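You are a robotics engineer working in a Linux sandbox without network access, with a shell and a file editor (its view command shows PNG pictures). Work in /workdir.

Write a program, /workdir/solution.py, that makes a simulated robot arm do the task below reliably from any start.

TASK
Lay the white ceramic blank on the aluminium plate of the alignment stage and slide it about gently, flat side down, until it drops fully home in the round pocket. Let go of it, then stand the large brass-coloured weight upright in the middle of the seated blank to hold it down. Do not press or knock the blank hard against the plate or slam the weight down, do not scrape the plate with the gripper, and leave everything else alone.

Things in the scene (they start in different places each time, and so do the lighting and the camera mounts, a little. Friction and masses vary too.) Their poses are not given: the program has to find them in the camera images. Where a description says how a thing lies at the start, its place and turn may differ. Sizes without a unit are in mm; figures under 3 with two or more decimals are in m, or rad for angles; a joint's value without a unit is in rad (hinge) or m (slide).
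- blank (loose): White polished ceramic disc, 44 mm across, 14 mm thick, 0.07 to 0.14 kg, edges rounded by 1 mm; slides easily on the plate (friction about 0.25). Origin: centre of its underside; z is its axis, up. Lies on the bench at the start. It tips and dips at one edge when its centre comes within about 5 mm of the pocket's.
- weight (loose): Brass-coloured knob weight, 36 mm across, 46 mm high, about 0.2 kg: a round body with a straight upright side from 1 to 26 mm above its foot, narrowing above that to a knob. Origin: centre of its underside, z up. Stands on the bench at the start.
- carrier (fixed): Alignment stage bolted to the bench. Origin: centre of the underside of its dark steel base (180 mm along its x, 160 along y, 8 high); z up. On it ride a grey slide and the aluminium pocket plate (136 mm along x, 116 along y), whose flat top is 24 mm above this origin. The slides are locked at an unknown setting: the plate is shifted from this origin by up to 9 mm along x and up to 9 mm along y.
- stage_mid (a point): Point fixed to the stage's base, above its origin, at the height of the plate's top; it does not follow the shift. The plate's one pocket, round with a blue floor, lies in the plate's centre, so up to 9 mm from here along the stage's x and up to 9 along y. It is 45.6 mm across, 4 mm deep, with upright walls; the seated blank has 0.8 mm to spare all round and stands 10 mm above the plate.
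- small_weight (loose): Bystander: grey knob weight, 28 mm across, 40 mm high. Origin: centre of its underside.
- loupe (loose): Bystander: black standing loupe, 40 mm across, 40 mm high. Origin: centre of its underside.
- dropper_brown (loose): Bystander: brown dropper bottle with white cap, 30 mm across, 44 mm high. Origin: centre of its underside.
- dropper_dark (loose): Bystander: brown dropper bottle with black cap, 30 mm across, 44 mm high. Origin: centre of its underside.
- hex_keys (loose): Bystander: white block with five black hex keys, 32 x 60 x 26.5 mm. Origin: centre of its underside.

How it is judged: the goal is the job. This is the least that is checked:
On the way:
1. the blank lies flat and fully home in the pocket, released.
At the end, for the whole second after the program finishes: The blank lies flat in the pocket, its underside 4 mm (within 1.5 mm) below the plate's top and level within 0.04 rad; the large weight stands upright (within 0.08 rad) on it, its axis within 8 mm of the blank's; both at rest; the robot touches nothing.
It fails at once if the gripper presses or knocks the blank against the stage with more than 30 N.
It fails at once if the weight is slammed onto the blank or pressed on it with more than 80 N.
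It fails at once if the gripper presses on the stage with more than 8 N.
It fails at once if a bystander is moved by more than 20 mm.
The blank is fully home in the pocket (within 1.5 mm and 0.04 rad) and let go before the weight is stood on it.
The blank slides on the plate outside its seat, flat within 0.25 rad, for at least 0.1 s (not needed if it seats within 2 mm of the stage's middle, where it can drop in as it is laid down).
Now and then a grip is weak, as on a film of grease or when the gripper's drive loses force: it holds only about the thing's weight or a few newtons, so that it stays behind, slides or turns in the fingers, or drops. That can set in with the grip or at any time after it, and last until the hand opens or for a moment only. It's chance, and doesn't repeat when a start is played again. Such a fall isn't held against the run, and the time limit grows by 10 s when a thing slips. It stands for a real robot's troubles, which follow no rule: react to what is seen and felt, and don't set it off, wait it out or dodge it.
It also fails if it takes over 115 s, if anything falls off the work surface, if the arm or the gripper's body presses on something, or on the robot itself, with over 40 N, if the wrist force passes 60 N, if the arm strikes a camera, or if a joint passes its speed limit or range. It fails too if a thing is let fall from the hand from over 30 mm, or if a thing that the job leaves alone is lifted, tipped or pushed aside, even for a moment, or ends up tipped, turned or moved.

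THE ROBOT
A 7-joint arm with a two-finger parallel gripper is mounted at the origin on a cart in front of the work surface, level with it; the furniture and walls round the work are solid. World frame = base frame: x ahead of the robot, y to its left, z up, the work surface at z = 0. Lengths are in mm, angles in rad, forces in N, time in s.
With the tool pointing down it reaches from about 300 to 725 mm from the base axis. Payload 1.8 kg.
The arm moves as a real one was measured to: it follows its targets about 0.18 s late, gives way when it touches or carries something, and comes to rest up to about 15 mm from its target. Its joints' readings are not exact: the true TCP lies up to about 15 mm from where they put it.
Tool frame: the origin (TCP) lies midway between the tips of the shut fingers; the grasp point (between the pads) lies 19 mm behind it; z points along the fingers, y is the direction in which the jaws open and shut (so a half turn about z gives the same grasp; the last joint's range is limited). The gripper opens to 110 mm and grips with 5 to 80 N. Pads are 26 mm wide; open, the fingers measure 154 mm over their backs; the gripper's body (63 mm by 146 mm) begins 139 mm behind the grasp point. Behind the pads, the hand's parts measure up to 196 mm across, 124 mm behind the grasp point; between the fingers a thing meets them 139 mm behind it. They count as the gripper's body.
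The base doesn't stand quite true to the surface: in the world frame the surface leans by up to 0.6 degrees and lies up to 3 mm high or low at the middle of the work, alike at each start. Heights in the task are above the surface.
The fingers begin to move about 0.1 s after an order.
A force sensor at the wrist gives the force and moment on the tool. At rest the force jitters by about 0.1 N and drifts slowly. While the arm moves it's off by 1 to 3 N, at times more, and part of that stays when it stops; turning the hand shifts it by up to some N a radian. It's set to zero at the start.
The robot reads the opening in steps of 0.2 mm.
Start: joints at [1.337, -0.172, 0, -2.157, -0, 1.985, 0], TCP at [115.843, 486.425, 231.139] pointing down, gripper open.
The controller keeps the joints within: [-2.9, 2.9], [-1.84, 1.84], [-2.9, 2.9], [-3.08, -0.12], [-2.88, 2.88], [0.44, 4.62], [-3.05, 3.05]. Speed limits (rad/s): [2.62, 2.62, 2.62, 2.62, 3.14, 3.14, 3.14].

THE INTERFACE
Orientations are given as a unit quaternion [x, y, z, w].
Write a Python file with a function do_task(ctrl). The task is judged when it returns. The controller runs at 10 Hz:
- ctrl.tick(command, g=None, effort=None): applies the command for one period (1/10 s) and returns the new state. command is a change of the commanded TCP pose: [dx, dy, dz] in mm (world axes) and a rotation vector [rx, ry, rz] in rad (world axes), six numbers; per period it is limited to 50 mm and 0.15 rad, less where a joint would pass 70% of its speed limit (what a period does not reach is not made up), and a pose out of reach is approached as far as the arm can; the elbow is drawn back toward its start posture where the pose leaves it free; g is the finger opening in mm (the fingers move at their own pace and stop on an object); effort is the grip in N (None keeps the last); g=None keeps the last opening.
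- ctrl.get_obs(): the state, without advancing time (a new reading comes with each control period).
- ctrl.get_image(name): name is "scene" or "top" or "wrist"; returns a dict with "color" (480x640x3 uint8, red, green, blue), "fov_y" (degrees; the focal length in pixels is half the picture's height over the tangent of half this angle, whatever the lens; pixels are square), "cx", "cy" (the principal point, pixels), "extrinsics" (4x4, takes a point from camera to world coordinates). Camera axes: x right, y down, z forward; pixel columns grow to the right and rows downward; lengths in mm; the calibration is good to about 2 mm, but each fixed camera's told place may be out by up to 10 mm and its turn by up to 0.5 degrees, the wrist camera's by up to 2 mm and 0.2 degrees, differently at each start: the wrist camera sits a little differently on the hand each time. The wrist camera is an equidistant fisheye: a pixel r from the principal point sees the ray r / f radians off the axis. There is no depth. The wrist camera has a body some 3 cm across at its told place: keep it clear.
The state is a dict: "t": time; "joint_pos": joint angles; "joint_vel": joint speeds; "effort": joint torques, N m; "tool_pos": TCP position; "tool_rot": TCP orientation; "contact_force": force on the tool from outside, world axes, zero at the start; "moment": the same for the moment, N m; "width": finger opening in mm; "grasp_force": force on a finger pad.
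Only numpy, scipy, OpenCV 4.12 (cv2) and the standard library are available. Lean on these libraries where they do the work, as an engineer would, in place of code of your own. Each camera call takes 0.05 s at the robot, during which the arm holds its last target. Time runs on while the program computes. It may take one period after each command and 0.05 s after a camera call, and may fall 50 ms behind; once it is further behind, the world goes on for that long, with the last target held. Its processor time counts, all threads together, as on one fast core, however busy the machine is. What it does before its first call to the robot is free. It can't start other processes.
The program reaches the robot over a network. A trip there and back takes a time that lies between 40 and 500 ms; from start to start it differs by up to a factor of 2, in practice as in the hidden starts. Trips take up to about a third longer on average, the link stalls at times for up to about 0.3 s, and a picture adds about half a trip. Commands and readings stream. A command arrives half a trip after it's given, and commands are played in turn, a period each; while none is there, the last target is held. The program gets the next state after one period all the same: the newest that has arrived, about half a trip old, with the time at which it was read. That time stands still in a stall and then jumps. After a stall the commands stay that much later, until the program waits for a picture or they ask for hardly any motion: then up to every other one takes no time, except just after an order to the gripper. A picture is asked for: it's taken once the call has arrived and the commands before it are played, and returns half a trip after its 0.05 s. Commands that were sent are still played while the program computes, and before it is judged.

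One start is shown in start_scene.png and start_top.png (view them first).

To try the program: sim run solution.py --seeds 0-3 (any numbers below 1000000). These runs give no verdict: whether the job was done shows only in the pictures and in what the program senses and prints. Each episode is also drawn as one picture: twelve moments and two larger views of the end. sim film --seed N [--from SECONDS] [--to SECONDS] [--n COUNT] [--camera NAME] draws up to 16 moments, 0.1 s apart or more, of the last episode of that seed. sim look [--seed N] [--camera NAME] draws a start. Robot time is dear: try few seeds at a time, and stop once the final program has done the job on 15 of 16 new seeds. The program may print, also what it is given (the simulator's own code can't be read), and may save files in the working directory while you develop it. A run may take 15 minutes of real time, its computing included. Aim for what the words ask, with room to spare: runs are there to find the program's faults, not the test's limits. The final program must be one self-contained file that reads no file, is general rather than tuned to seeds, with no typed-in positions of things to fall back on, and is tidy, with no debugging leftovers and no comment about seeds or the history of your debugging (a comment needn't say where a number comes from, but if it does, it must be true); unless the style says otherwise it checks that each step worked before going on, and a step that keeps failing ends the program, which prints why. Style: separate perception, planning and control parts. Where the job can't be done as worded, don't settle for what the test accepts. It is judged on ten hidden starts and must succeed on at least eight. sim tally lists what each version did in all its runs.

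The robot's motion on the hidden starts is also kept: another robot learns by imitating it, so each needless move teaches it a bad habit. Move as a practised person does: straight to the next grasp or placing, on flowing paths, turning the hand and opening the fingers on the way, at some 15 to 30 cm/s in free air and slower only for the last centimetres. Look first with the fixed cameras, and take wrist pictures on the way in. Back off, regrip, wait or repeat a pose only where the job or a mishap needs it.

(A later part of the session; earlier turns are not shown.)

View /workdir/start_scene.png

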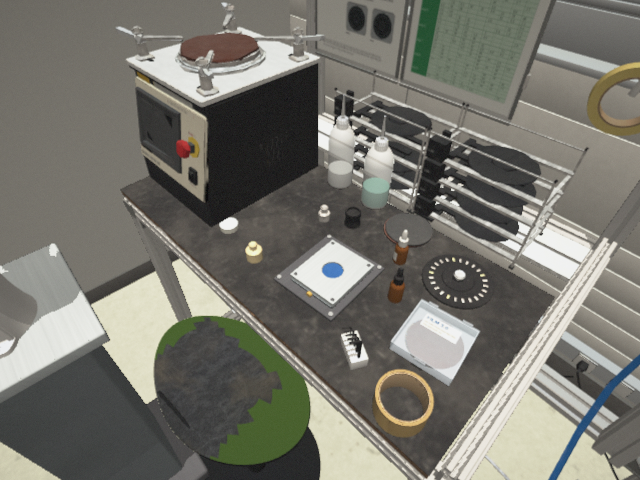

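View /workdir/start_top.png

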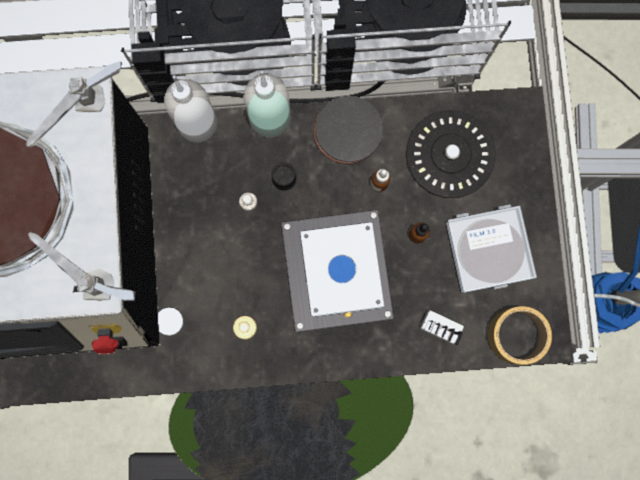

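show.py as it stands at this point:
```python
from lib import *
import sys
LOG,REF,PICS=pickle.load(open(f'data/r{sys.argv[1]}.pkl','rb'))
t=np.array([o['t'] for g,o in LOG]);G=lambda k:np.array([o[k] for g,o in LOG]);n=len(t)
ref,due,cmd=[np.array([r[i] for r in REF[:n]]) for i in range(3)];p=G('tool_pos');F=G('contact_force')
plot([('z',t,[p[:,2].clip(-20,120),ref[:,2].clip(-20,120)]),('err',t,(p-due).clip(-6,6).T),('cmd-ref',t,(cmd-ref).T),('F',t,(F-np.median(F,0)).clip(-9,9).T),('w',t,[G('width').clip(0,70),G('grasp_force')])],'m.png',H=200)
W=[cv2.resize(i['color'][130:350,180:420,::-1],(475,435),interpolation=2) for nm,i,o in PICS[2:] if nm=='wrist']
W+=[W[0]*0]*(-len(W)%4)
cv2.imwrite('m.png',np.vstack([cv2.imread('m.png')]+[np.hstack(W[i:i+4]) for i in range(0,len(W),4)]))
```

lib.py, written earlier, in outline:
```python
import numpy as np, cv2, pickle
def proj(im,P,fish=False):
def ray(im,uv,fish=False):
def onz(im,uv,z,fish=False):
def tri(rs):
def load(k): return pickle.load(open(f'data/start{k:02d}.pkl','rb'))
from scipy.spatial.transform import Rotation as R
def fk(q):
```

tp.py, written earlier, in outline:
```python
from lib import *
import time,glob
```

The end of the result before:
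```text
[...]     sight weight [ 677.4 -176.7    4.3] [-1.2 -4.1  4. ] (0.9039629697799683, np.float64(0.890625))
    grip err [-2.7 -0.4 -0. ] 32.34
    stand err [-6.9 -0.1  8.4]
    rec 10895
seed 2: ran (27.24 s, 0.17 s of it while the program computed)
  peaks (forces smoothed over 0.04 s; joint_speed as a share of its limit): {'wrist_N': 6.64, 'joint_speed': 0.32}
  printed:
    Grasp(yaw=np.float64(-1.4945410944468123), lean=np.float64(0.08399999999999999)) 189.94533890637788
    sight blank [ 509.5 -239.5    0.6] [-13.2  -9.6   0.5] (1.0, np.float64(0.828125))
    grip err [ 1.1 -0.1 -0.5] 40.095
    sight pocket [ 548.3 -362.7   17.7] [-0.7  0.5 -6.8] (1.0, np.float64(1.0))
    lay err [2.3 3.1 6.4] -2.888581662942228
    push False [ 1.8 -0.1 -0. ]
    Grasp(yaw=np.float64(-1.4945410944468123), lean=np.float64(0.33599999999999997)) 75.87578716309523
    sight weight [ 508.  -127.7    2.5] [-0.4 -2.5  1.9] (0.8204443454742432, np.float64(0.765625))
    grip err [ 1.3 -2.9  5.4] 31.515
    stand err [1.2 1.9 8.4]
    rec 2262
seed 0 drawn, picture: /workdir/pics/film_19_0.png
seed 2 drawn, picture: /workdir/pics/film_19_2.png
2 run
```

```bash
cd /workdir; python3 show.py 10895; cp m.png m2.png; python3 show.py 2262
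```

View /workdir/m2.png

View /workdir/m.png

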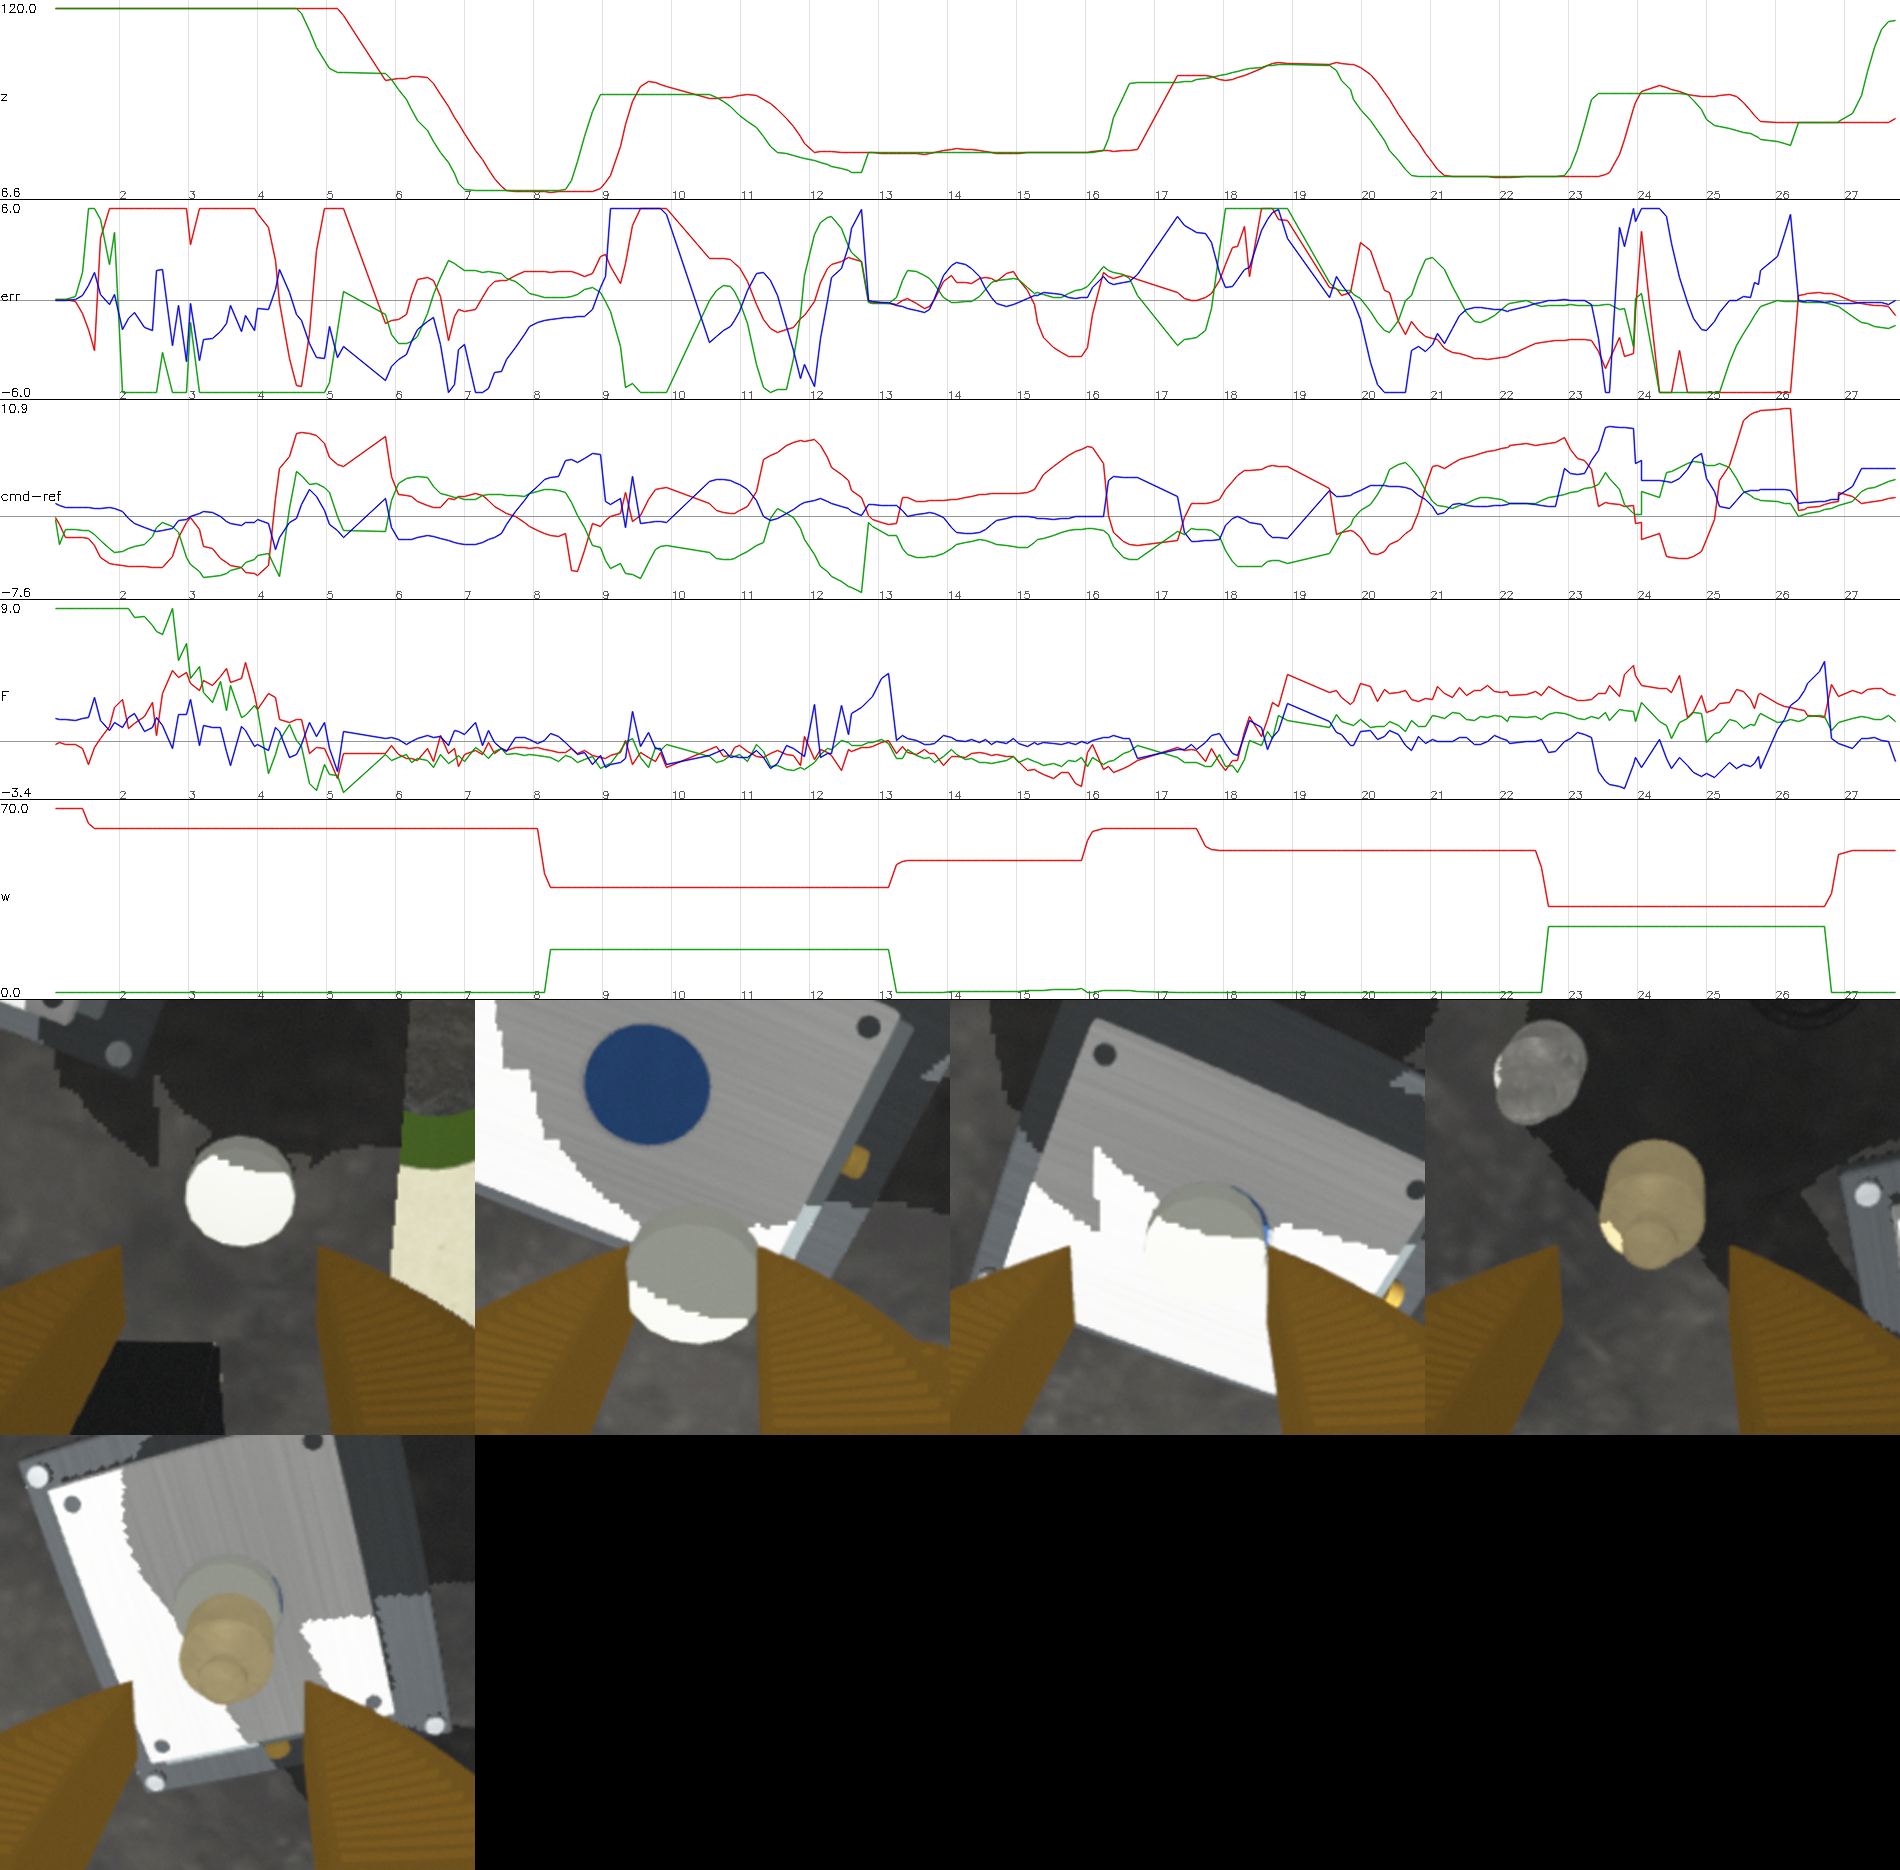

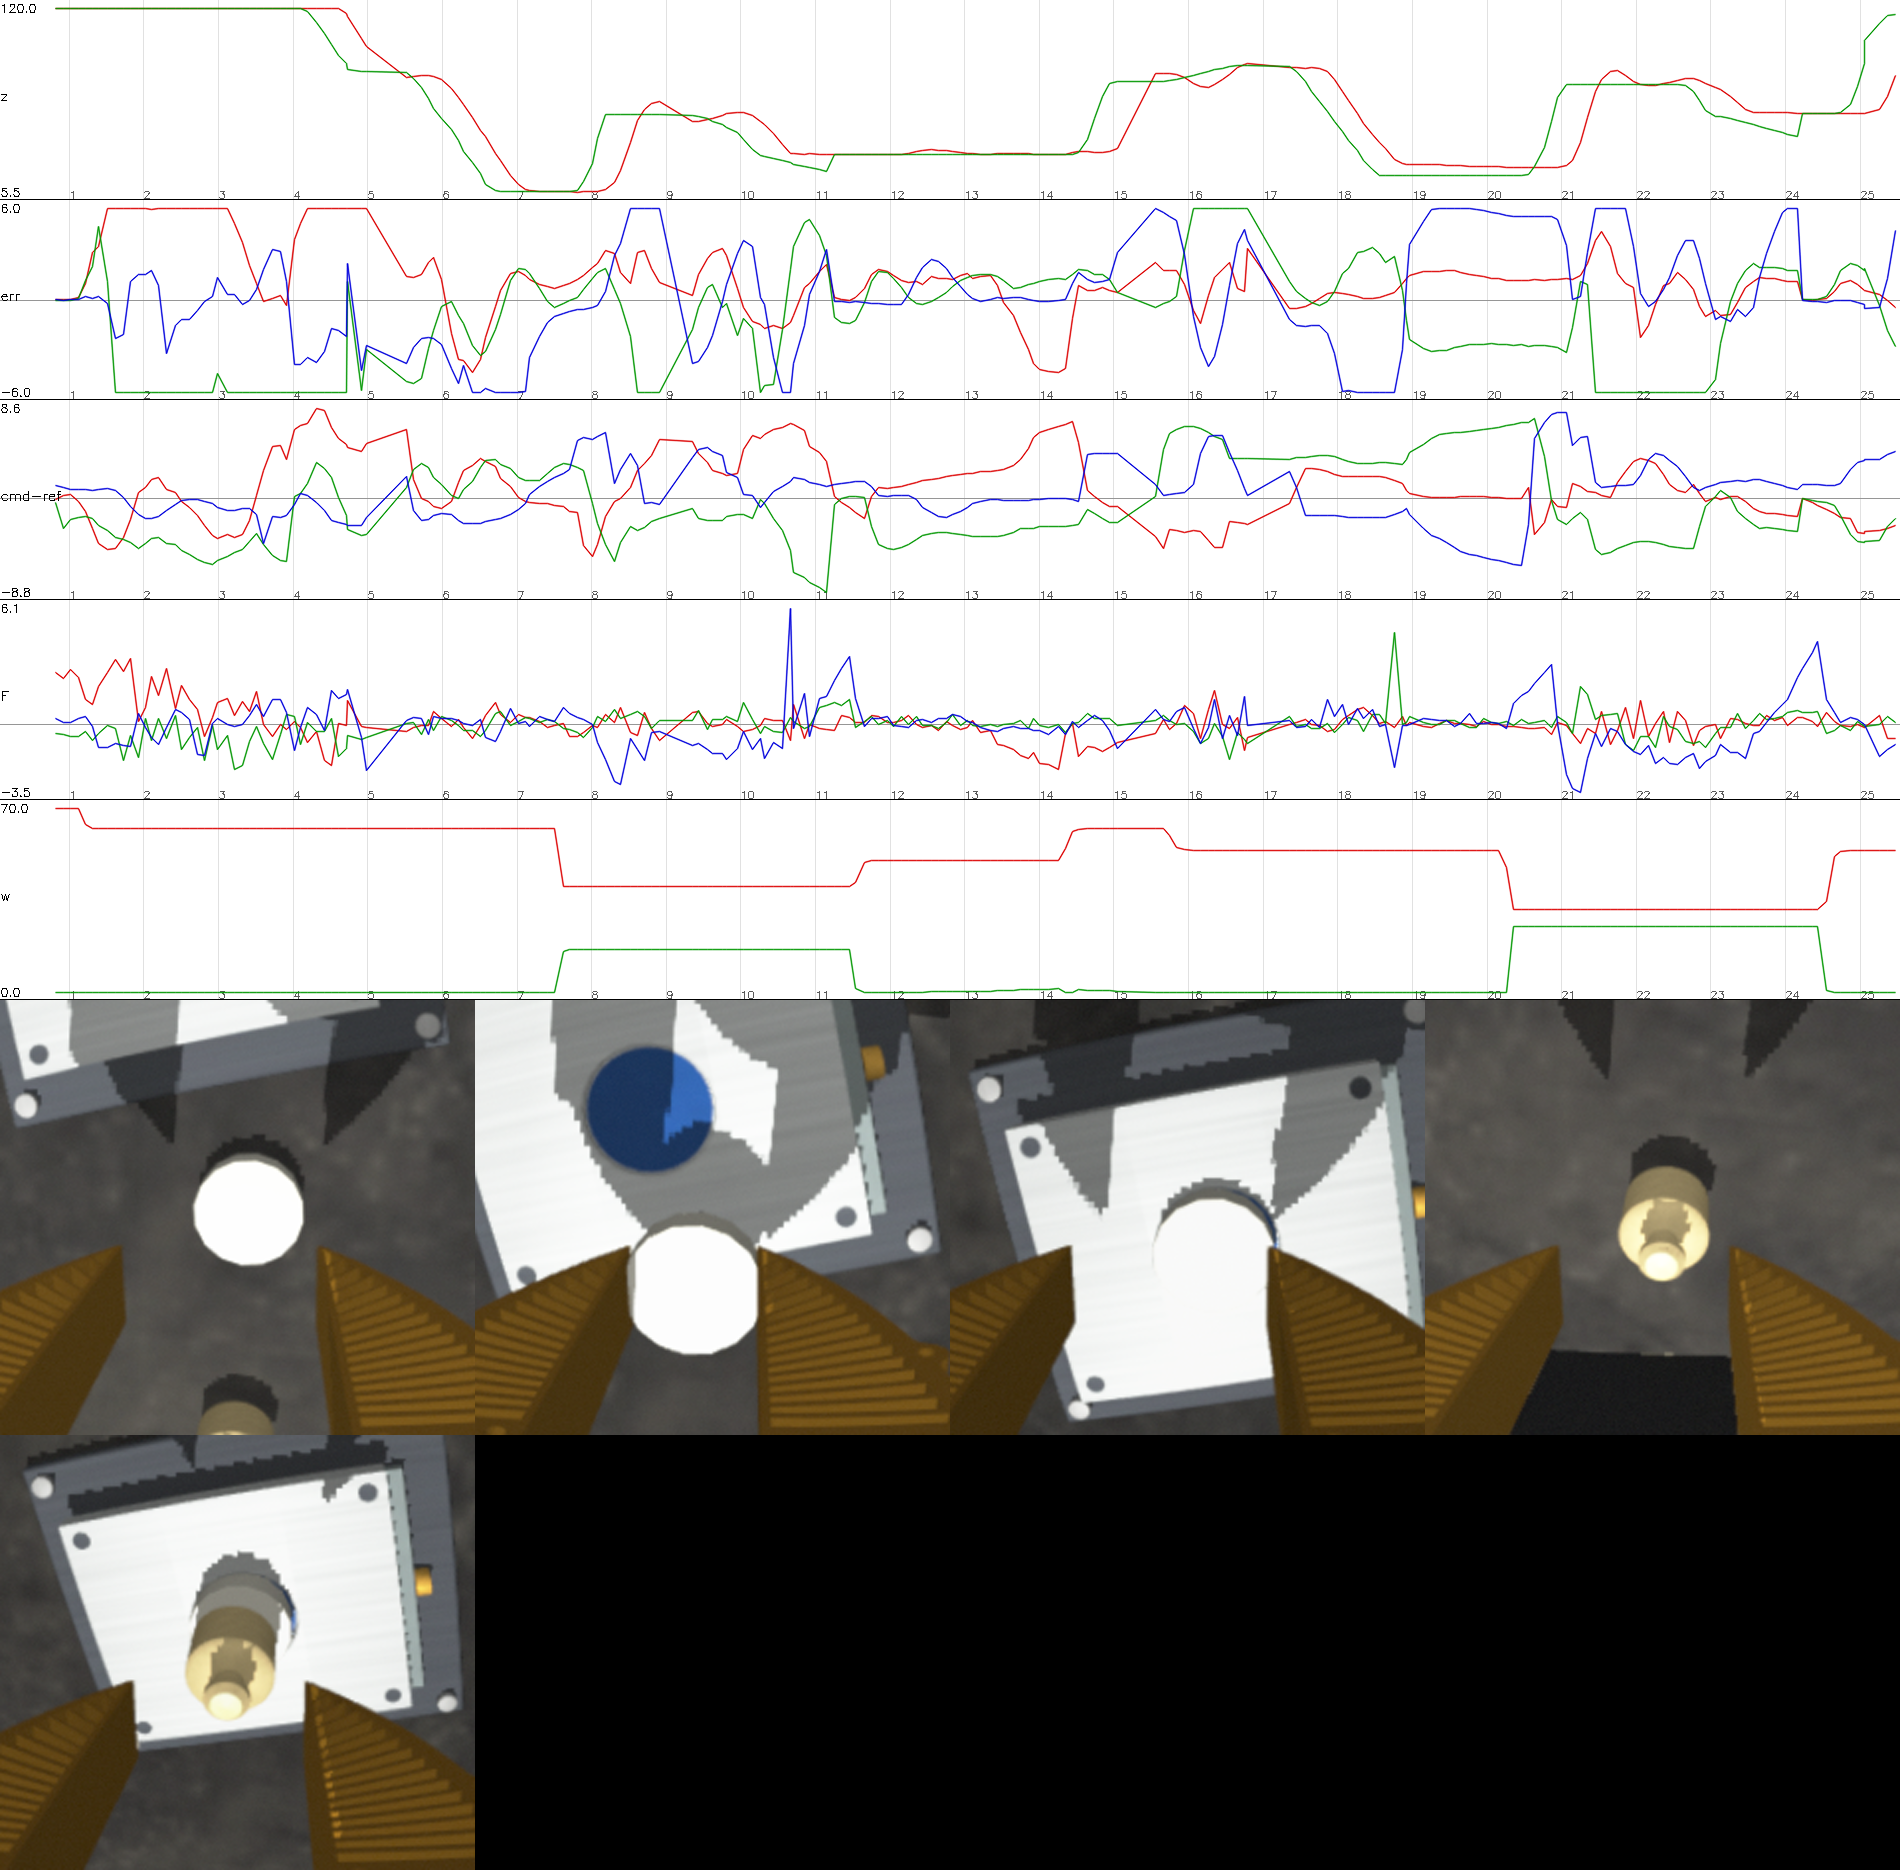

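```bash
cd /workdir; sim film --seed 2 --from 18.6 --to 19.5 --n 2 --camera top; sim film --seed 2 --from 18.6 --to 19.5 --n 2 --camera scene; sim film --seed 0 --from 22 --to 26 --n 2 --camera top;  sim film --seed 0 --from 22 --to 26 --n 2 --camera scene; python3 -c "
from lib import *
for k,a,b in ((2262,18.3,19.6),(10895,24.8,27)):
  LOG,REF,PICS=pickle.load(open(f'data/r{k}.pkl','rb'))
  for (g,o),r in list(zip(LOG,REF)):
    if a<o['t']<b: print('%.2f'%o['t'],o['tool_pos'],o['tool_pos']-r[2],o['joint_pos'],o['effort'])
"; ls -t pics | head -4
```

```text
picture: /workdir/pics/part_0_2.png
picture: /workdir/pics/part_1_2.png
picture: /workdir/pics/part_2_0.png
picture: /workdir/pics/part_3_0.png
18.35 [ 508.78 -135.01   48.43] [ -1.17 -11.32  24.96] [-0.56  0.28  0.14 -2.1   0.31  2.18  0.88] [  0.16 -37.49   1.28  20.38   1.97   2.31  -0.47]
18.47 [ 508.6  -132.79   41.56] [ -1.26 -11.34  23.97] [-0.55  0.29  0.14 -2.1   0.31  2.2   0.88] [  0.12 -37.61   1.32  20.18   1.97   2.33  -0.51]
18.56 [ 508.5  -131.04   36.58] [ -1.23 -10.98  22.34] [-0.55  0.29  0.14 -2.11  0.31  2.21  0.88] [  0.22 -37.5    1.42  19.91   1.97   2.25  -0.48]
18.63 [ 508.49 -129.51   32.46] [-1.15 -9.61 18.67] [-0.54  0.3   0.14 -2.11  0.31  2.22  0.88] [  0.19 -37.33   1.52  19.75   1.97   2.27  -0.54]
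18.76 [ 508.52 -126.89   25.6 ] [-0.87 -6.93 11.61] [-0.54  0.31  0.14 -2.12  0.32  2.24  0.88] [  0.89 -37.23   2.    19.16   1.42   2.43  -0.59]
18.87 [ 509.   -126.86   23.45] [-0.04 -6.78  9.18] [-0.54  0.31  0.14 -2.12  0.33  2.24  0.87] [  1.52 -36.76   2.64  18.5    1.49   2.26  -0.48]
18.92 [ 509.23 -127.04   22.94] [ 0.76 -7.47  8.38] [-0.54  0.32  0.14 -2.12  0.33  2.24  0.87] [  1.52 -36.7    2.55  18.4    1.53   2.24  -0.54]
18.97 [ 509.36 -127.17   22.65] [ 1.26 -8.21  8.65] [-0.54  0.32  0.14 -2.12  0.33  2.24  0.87] [  1.48 -36.63   2.46  18.36   1.56   2.28  -0.54]
19.15 [ 509.53 -127.16   22.56] [ 1.65 -8.97  9.89] [-0.54  0.32  0.14 -2.12  0.33  2.25  0.87] [  1.54 -36.75   2.28  18.25   1.56   2.22  -0.51]
19.26 [ 509.51 -127.05   22.48] [ 1.78 -9.45 10.41] [-0.54  0.32  0.14 -2.12  0.33  2.25  0.87] [  1.64 -36.91   2.31  18.22   1.49   2.36  -0.47]
19.37 [ 509.52 -126.83   22.41] [ 1.75 -9.57 10.69] [-0.54  0.32  0.14 -2.12  0.33  2.25  0.87] [  1.74 -36.84   2.36  18.08   1.49   2.3   -0.54]
19.45 [ 509.57 -126.74   22.33] [ 1.78 -9.57 11.  ] [-0.54  0.32  0.14 -2.12  0.33  2.25  0.87] [  1.94 -36.68   2.44  17.94   1.43   2.31  -0.57]
19.56 [ 509.57 -126.49   22.06] [ 1.77 -9.44 11.13] [-0.54  0.32  0.14 -2.12  0.33  2.25  0.87] [  2.24 -36.43   2.6   17.82   1.44   2.25  -0.57]
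24.81 [ 577.29 -260.07   65.92] [42.95  3.88 -3.09] [-0.45  0.65  0.02 -1.42  0.02  1.82  0.16] [ -0.7  -53.61   0.88  23.31   1.87   2.15  -0.61]
24.93 [ 558.88 -267.48   65.22] [24.   -3.45  1.68] [-0.47  0.6   0.01 -1.49  0.02  1.85  0.14] [ -0.38 -52.47   0.97  22.91   1.82   2.27  -0.55]
25.01 [ 548.99 -270.83   65.18] [12.92 -6.51 10.27] [-0.48  0.58  0.01 -1.53  0.02  1.86  0.13] [  0.15 -51.43   1.25  23.25   1.87   2.28  -0.52]
25.12 [ 538.38 -273.27   65.74] [ 0.27 -8.87 15.62] [-0.49  0.55  0.01 -1.57  0.02  1.88  0.12] [  0.37 -50.35   1.27  23.11   1.84   2.23  -0.49]
25.19 [ 534.25 -273.18   66.36] [-7.73 -8.97 18.2 ] [-0.49  0.54  0.01 -1.59  0.02  1.88  0.12] [  0.01 -49.89   0.97  22.88   1.81   2.25  -0.51]
25.34 [ 531.28 -271.66   66.91] [-12.28  -7.12  20.16] [-0.49  0.53  0.01 -1.61  0.02  1.89  0.11] [ -0.32 -49.     0.83  22.28   1.84   2.22  -0.52]
25.44 [ 530.79 -271.4    65.23] [-14.94  -5.68  18.83] [-0.49  0.53  0.01 -1.62  0.02  1.9   0.11] [ -0.22 -48.31   0.86  21.94   1.77   2.18  -0.47]
25.53 [ 530.21 -271.11   61.87] [-17.85  -4.11  15.89] [-0.49  0.53  0.01 -1.63  0.02  1.91  0.11] [ -0.17 -46.99   0.92  22.07   1.86   2.18  -0.49]
25.63 [ 529.33 -270.64   57.11] [-19.38  -3.23  12.17] [-0.49  0.53  0.01 -1.64  0.02  1.92  0.12] [  0.03 -47.24   1.2   22.56   1.88   2.28  -0.59]
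25.70 [ 529.34 -270.32   53.89] [-19.52  -2.66  10.15] [-0.49  0.53  0.01 -1.64  0.02  1.93  0.11] [  0.29 -47.74   1.19  22.87   1.79   2.31  -0.35]
25.76 [ 529.7  -269.99   51.29] [-19.27  -2.2    8.68] [-0.49  0.54  0.01 -1.64  0.02  1.93  0.11] [  0.16 -48.17   1.24  23.26   1.83   2.22  -0.31]
25.78 [ 529.94 -269.84   50.25] [-19.13  -1.9    8.77] [-0.49  0.54  0.01 -1.64  0.02  1.93  0.11] [  0.11 -48.25   1.24  23.4    1.96   2.24  -0.37]
26.02 [ 531.16 -269.5    49.6 ] [-18.    -1.52   9.33] [-0.49  0.54  0.01 -1.64  0.02  1.94  0.11] [  0.16 -46.24   1.32  23.91   1.84   2.26  -0.21]
26.13 [ 531.24 -269.55   49.59] [-18.02  -1.38  10.54] [-0.49  0.54  0.01 -1.64  0.02  1.94  0.11] [  0.18 -45.9    1.35  23.97   1.8    2.32  -0.25]
26.23 [ 531.53 -269.57   49.55] [-17.8   -1.41  11.79] [-0.49  0.54  0.01 -1.64  0.02  1.94  0.11] [  0.07 -45.61   1.28  23.72   1.72   2.29  -0.15]
26.34 [ 531.79 -269.65   49.5 ] [-0.31 -0.05 -1.35] [-0.49  0.54  0.01 -1.64  0.02  1.94  0.11] [  0.08 -45.23   1.26  23.51   1.79   2.33  -0.16]
26.42 [ 531.9  -269.71   49.48] [-0.32 -0.27 -1.43] [-0.49  0.54  0.01 -1.64  0.02  1.94  0.11] [  0.04 -44.94   1.18  23.34   1.72   2.33  -0.16]
26.46 [ 531.95 -269.73   49.48] [-0.43 -0.46 -1.48] [-0.49  0.54  0.01 -1.64  0.02  1.94  0.11] [ -0.03 -44.83   1.2   23.32   1.69   2.34  -0.17]
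26.63 [ 532.02 -269.76   49.44] [-0.53 -0.65 -1.56] [-0.49  0.54  0.01 -1.64  0.02  1.94  0.11] [ -0.07 -44.13   1.29  22.93   1.76   2.38  -0.18]
26.72 [ 531.97 -269.72   49.37] [-0.71 -0.79 -1.71] [-0.49  0.54  0.01 -1.64  0.02  1.94  0.11] [ -0.08 -43.83   1.28  22.76   1.7    2.38  -0.19]
26.81 [ 531.97 -269.87   49.43] [-0.92 -1.08 -1.75] [-0.49  0.54  0.01 -1.64  0.02  1.94  0.12] [ -1.4  -47.22  -0.14  22.26   1.25   1.95  -0.26]
26.92 [ 531.81 -269.98   49.34] [-1.26 -1.47 -1.86] [-0.49  0.54  0.01 -1.64  0.02  1.94  0.11] [ -1.66 -48.43  -0.41  22.     1.08   1.74  -0.29]
26.92 [ 531.81 -269.98   49.34] [-2.24 -1.36 -2.9 ] [-0.49  0.54  0.01 -1.64  0.02  1.94  0.11] [ -1.66 -48.43  -0.41  22.     1.08   1.74  -0.29]
part_3_0.png
part_2_0.png
part_1_2.png
part_0_2.png
```

```bash
cd /workdir; python3 -c "
import cv2,numpy as np
a=[cv2.imread('pics/'+n) for n in ('part_0_2.png','part_1_2.png','part_2_0.png','part_3_0.png')];print([x.shape for x in a]);cv2.imwrite('m.png',np.vstack(a))"
```

View /workdir/m.png

```text
[(450, 1200, 3), (450, 1200, 3), (450, 1200, 3), (450, 1200, 3)]
```

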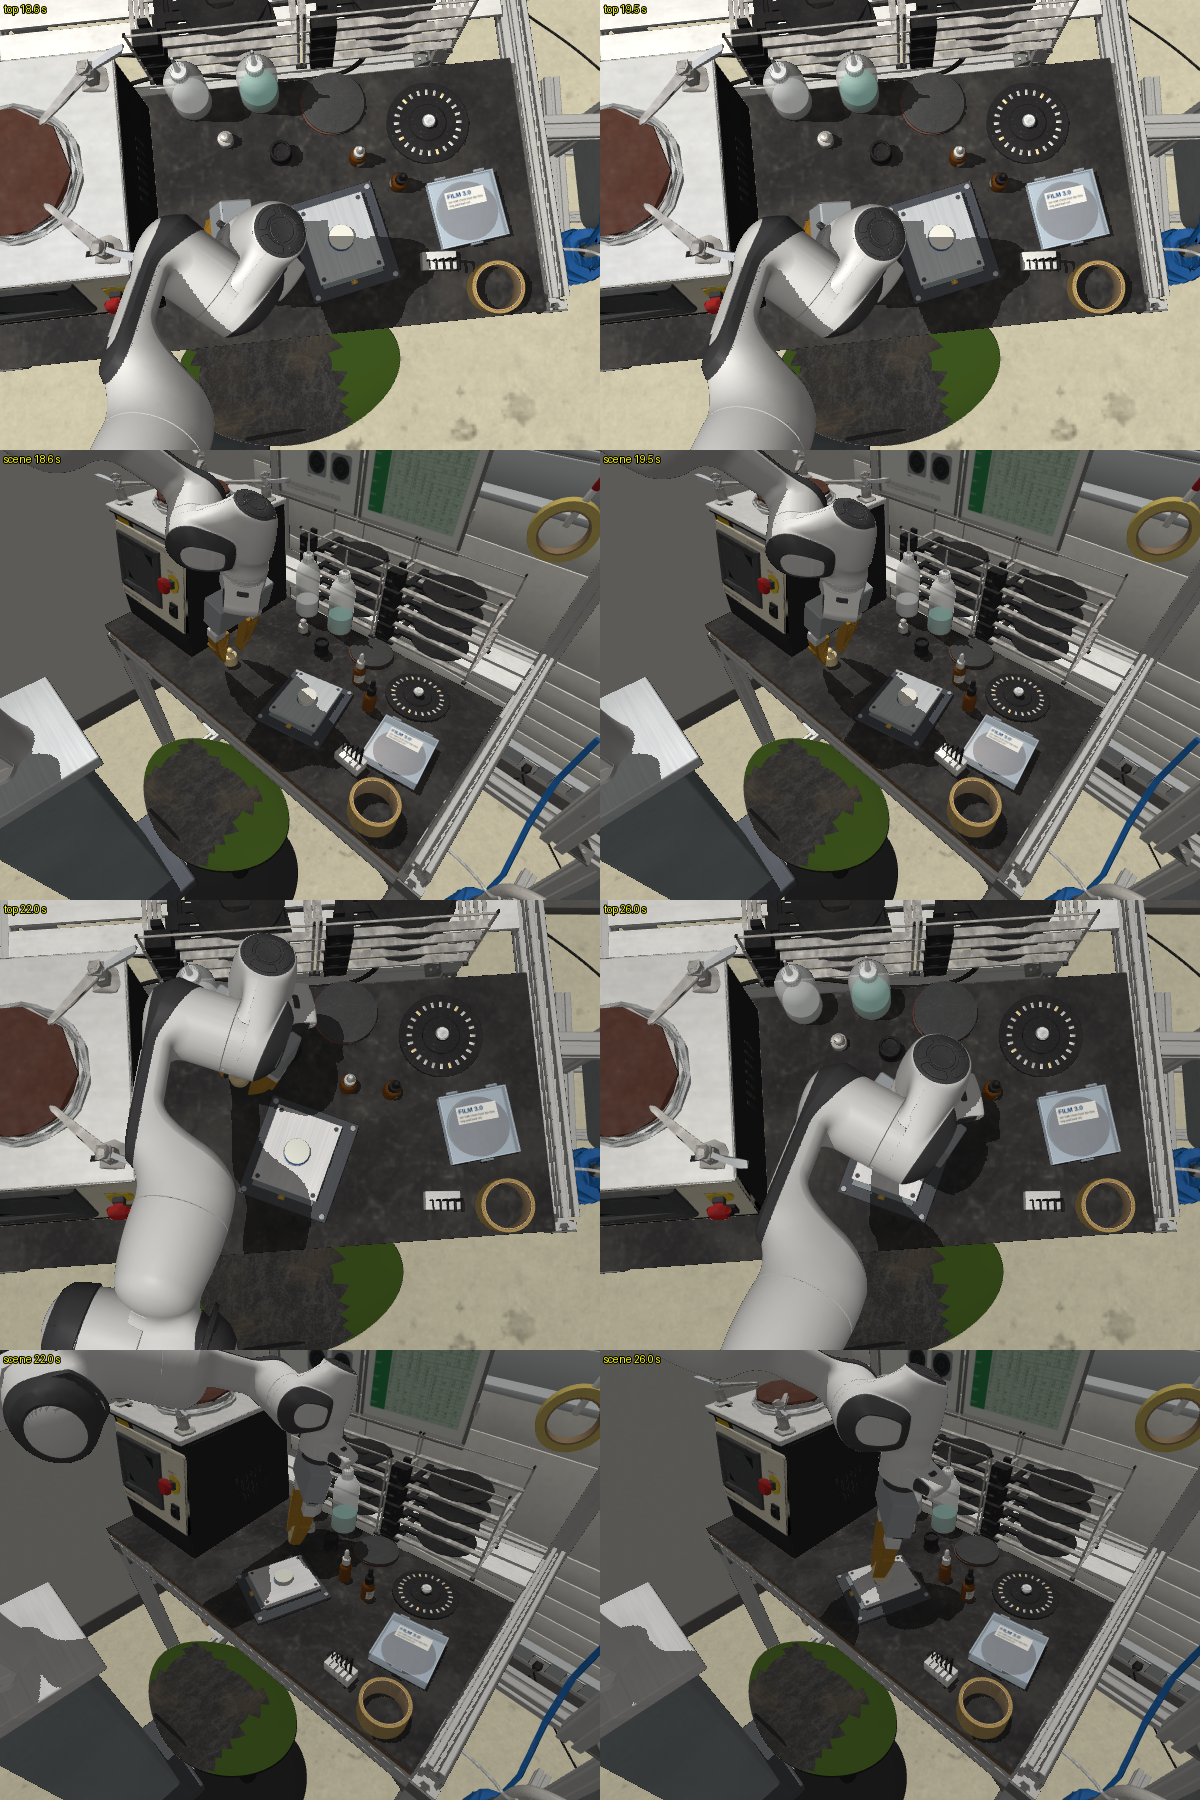

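```bash
cd /workdir; python3 -c "
from tp import *
ims=[]
for k in (0,3,6):
  d=load(k);row=[]
  for n in ('top','scene'):
    u,v=proj(d[n],[500,-35,355]).round().astype(int);s=45
    c=cv2.resize(d[n]['color'][v-s:v+s,u-s:u+s,::-1],None,fx=7,fy=7,interpolation=2);row.append(c);print(k,n,u-s,v-s)
  ims.append(np.vstack(row))
cv2.imwrite('m.png',np.hstack(ims))"
```

View /workdir/m.png

```text
0 top 69 240
0 scene 145 25
3 top 73 247
3 scene 141 28
6 top 56 221
6 scene 140 46
```

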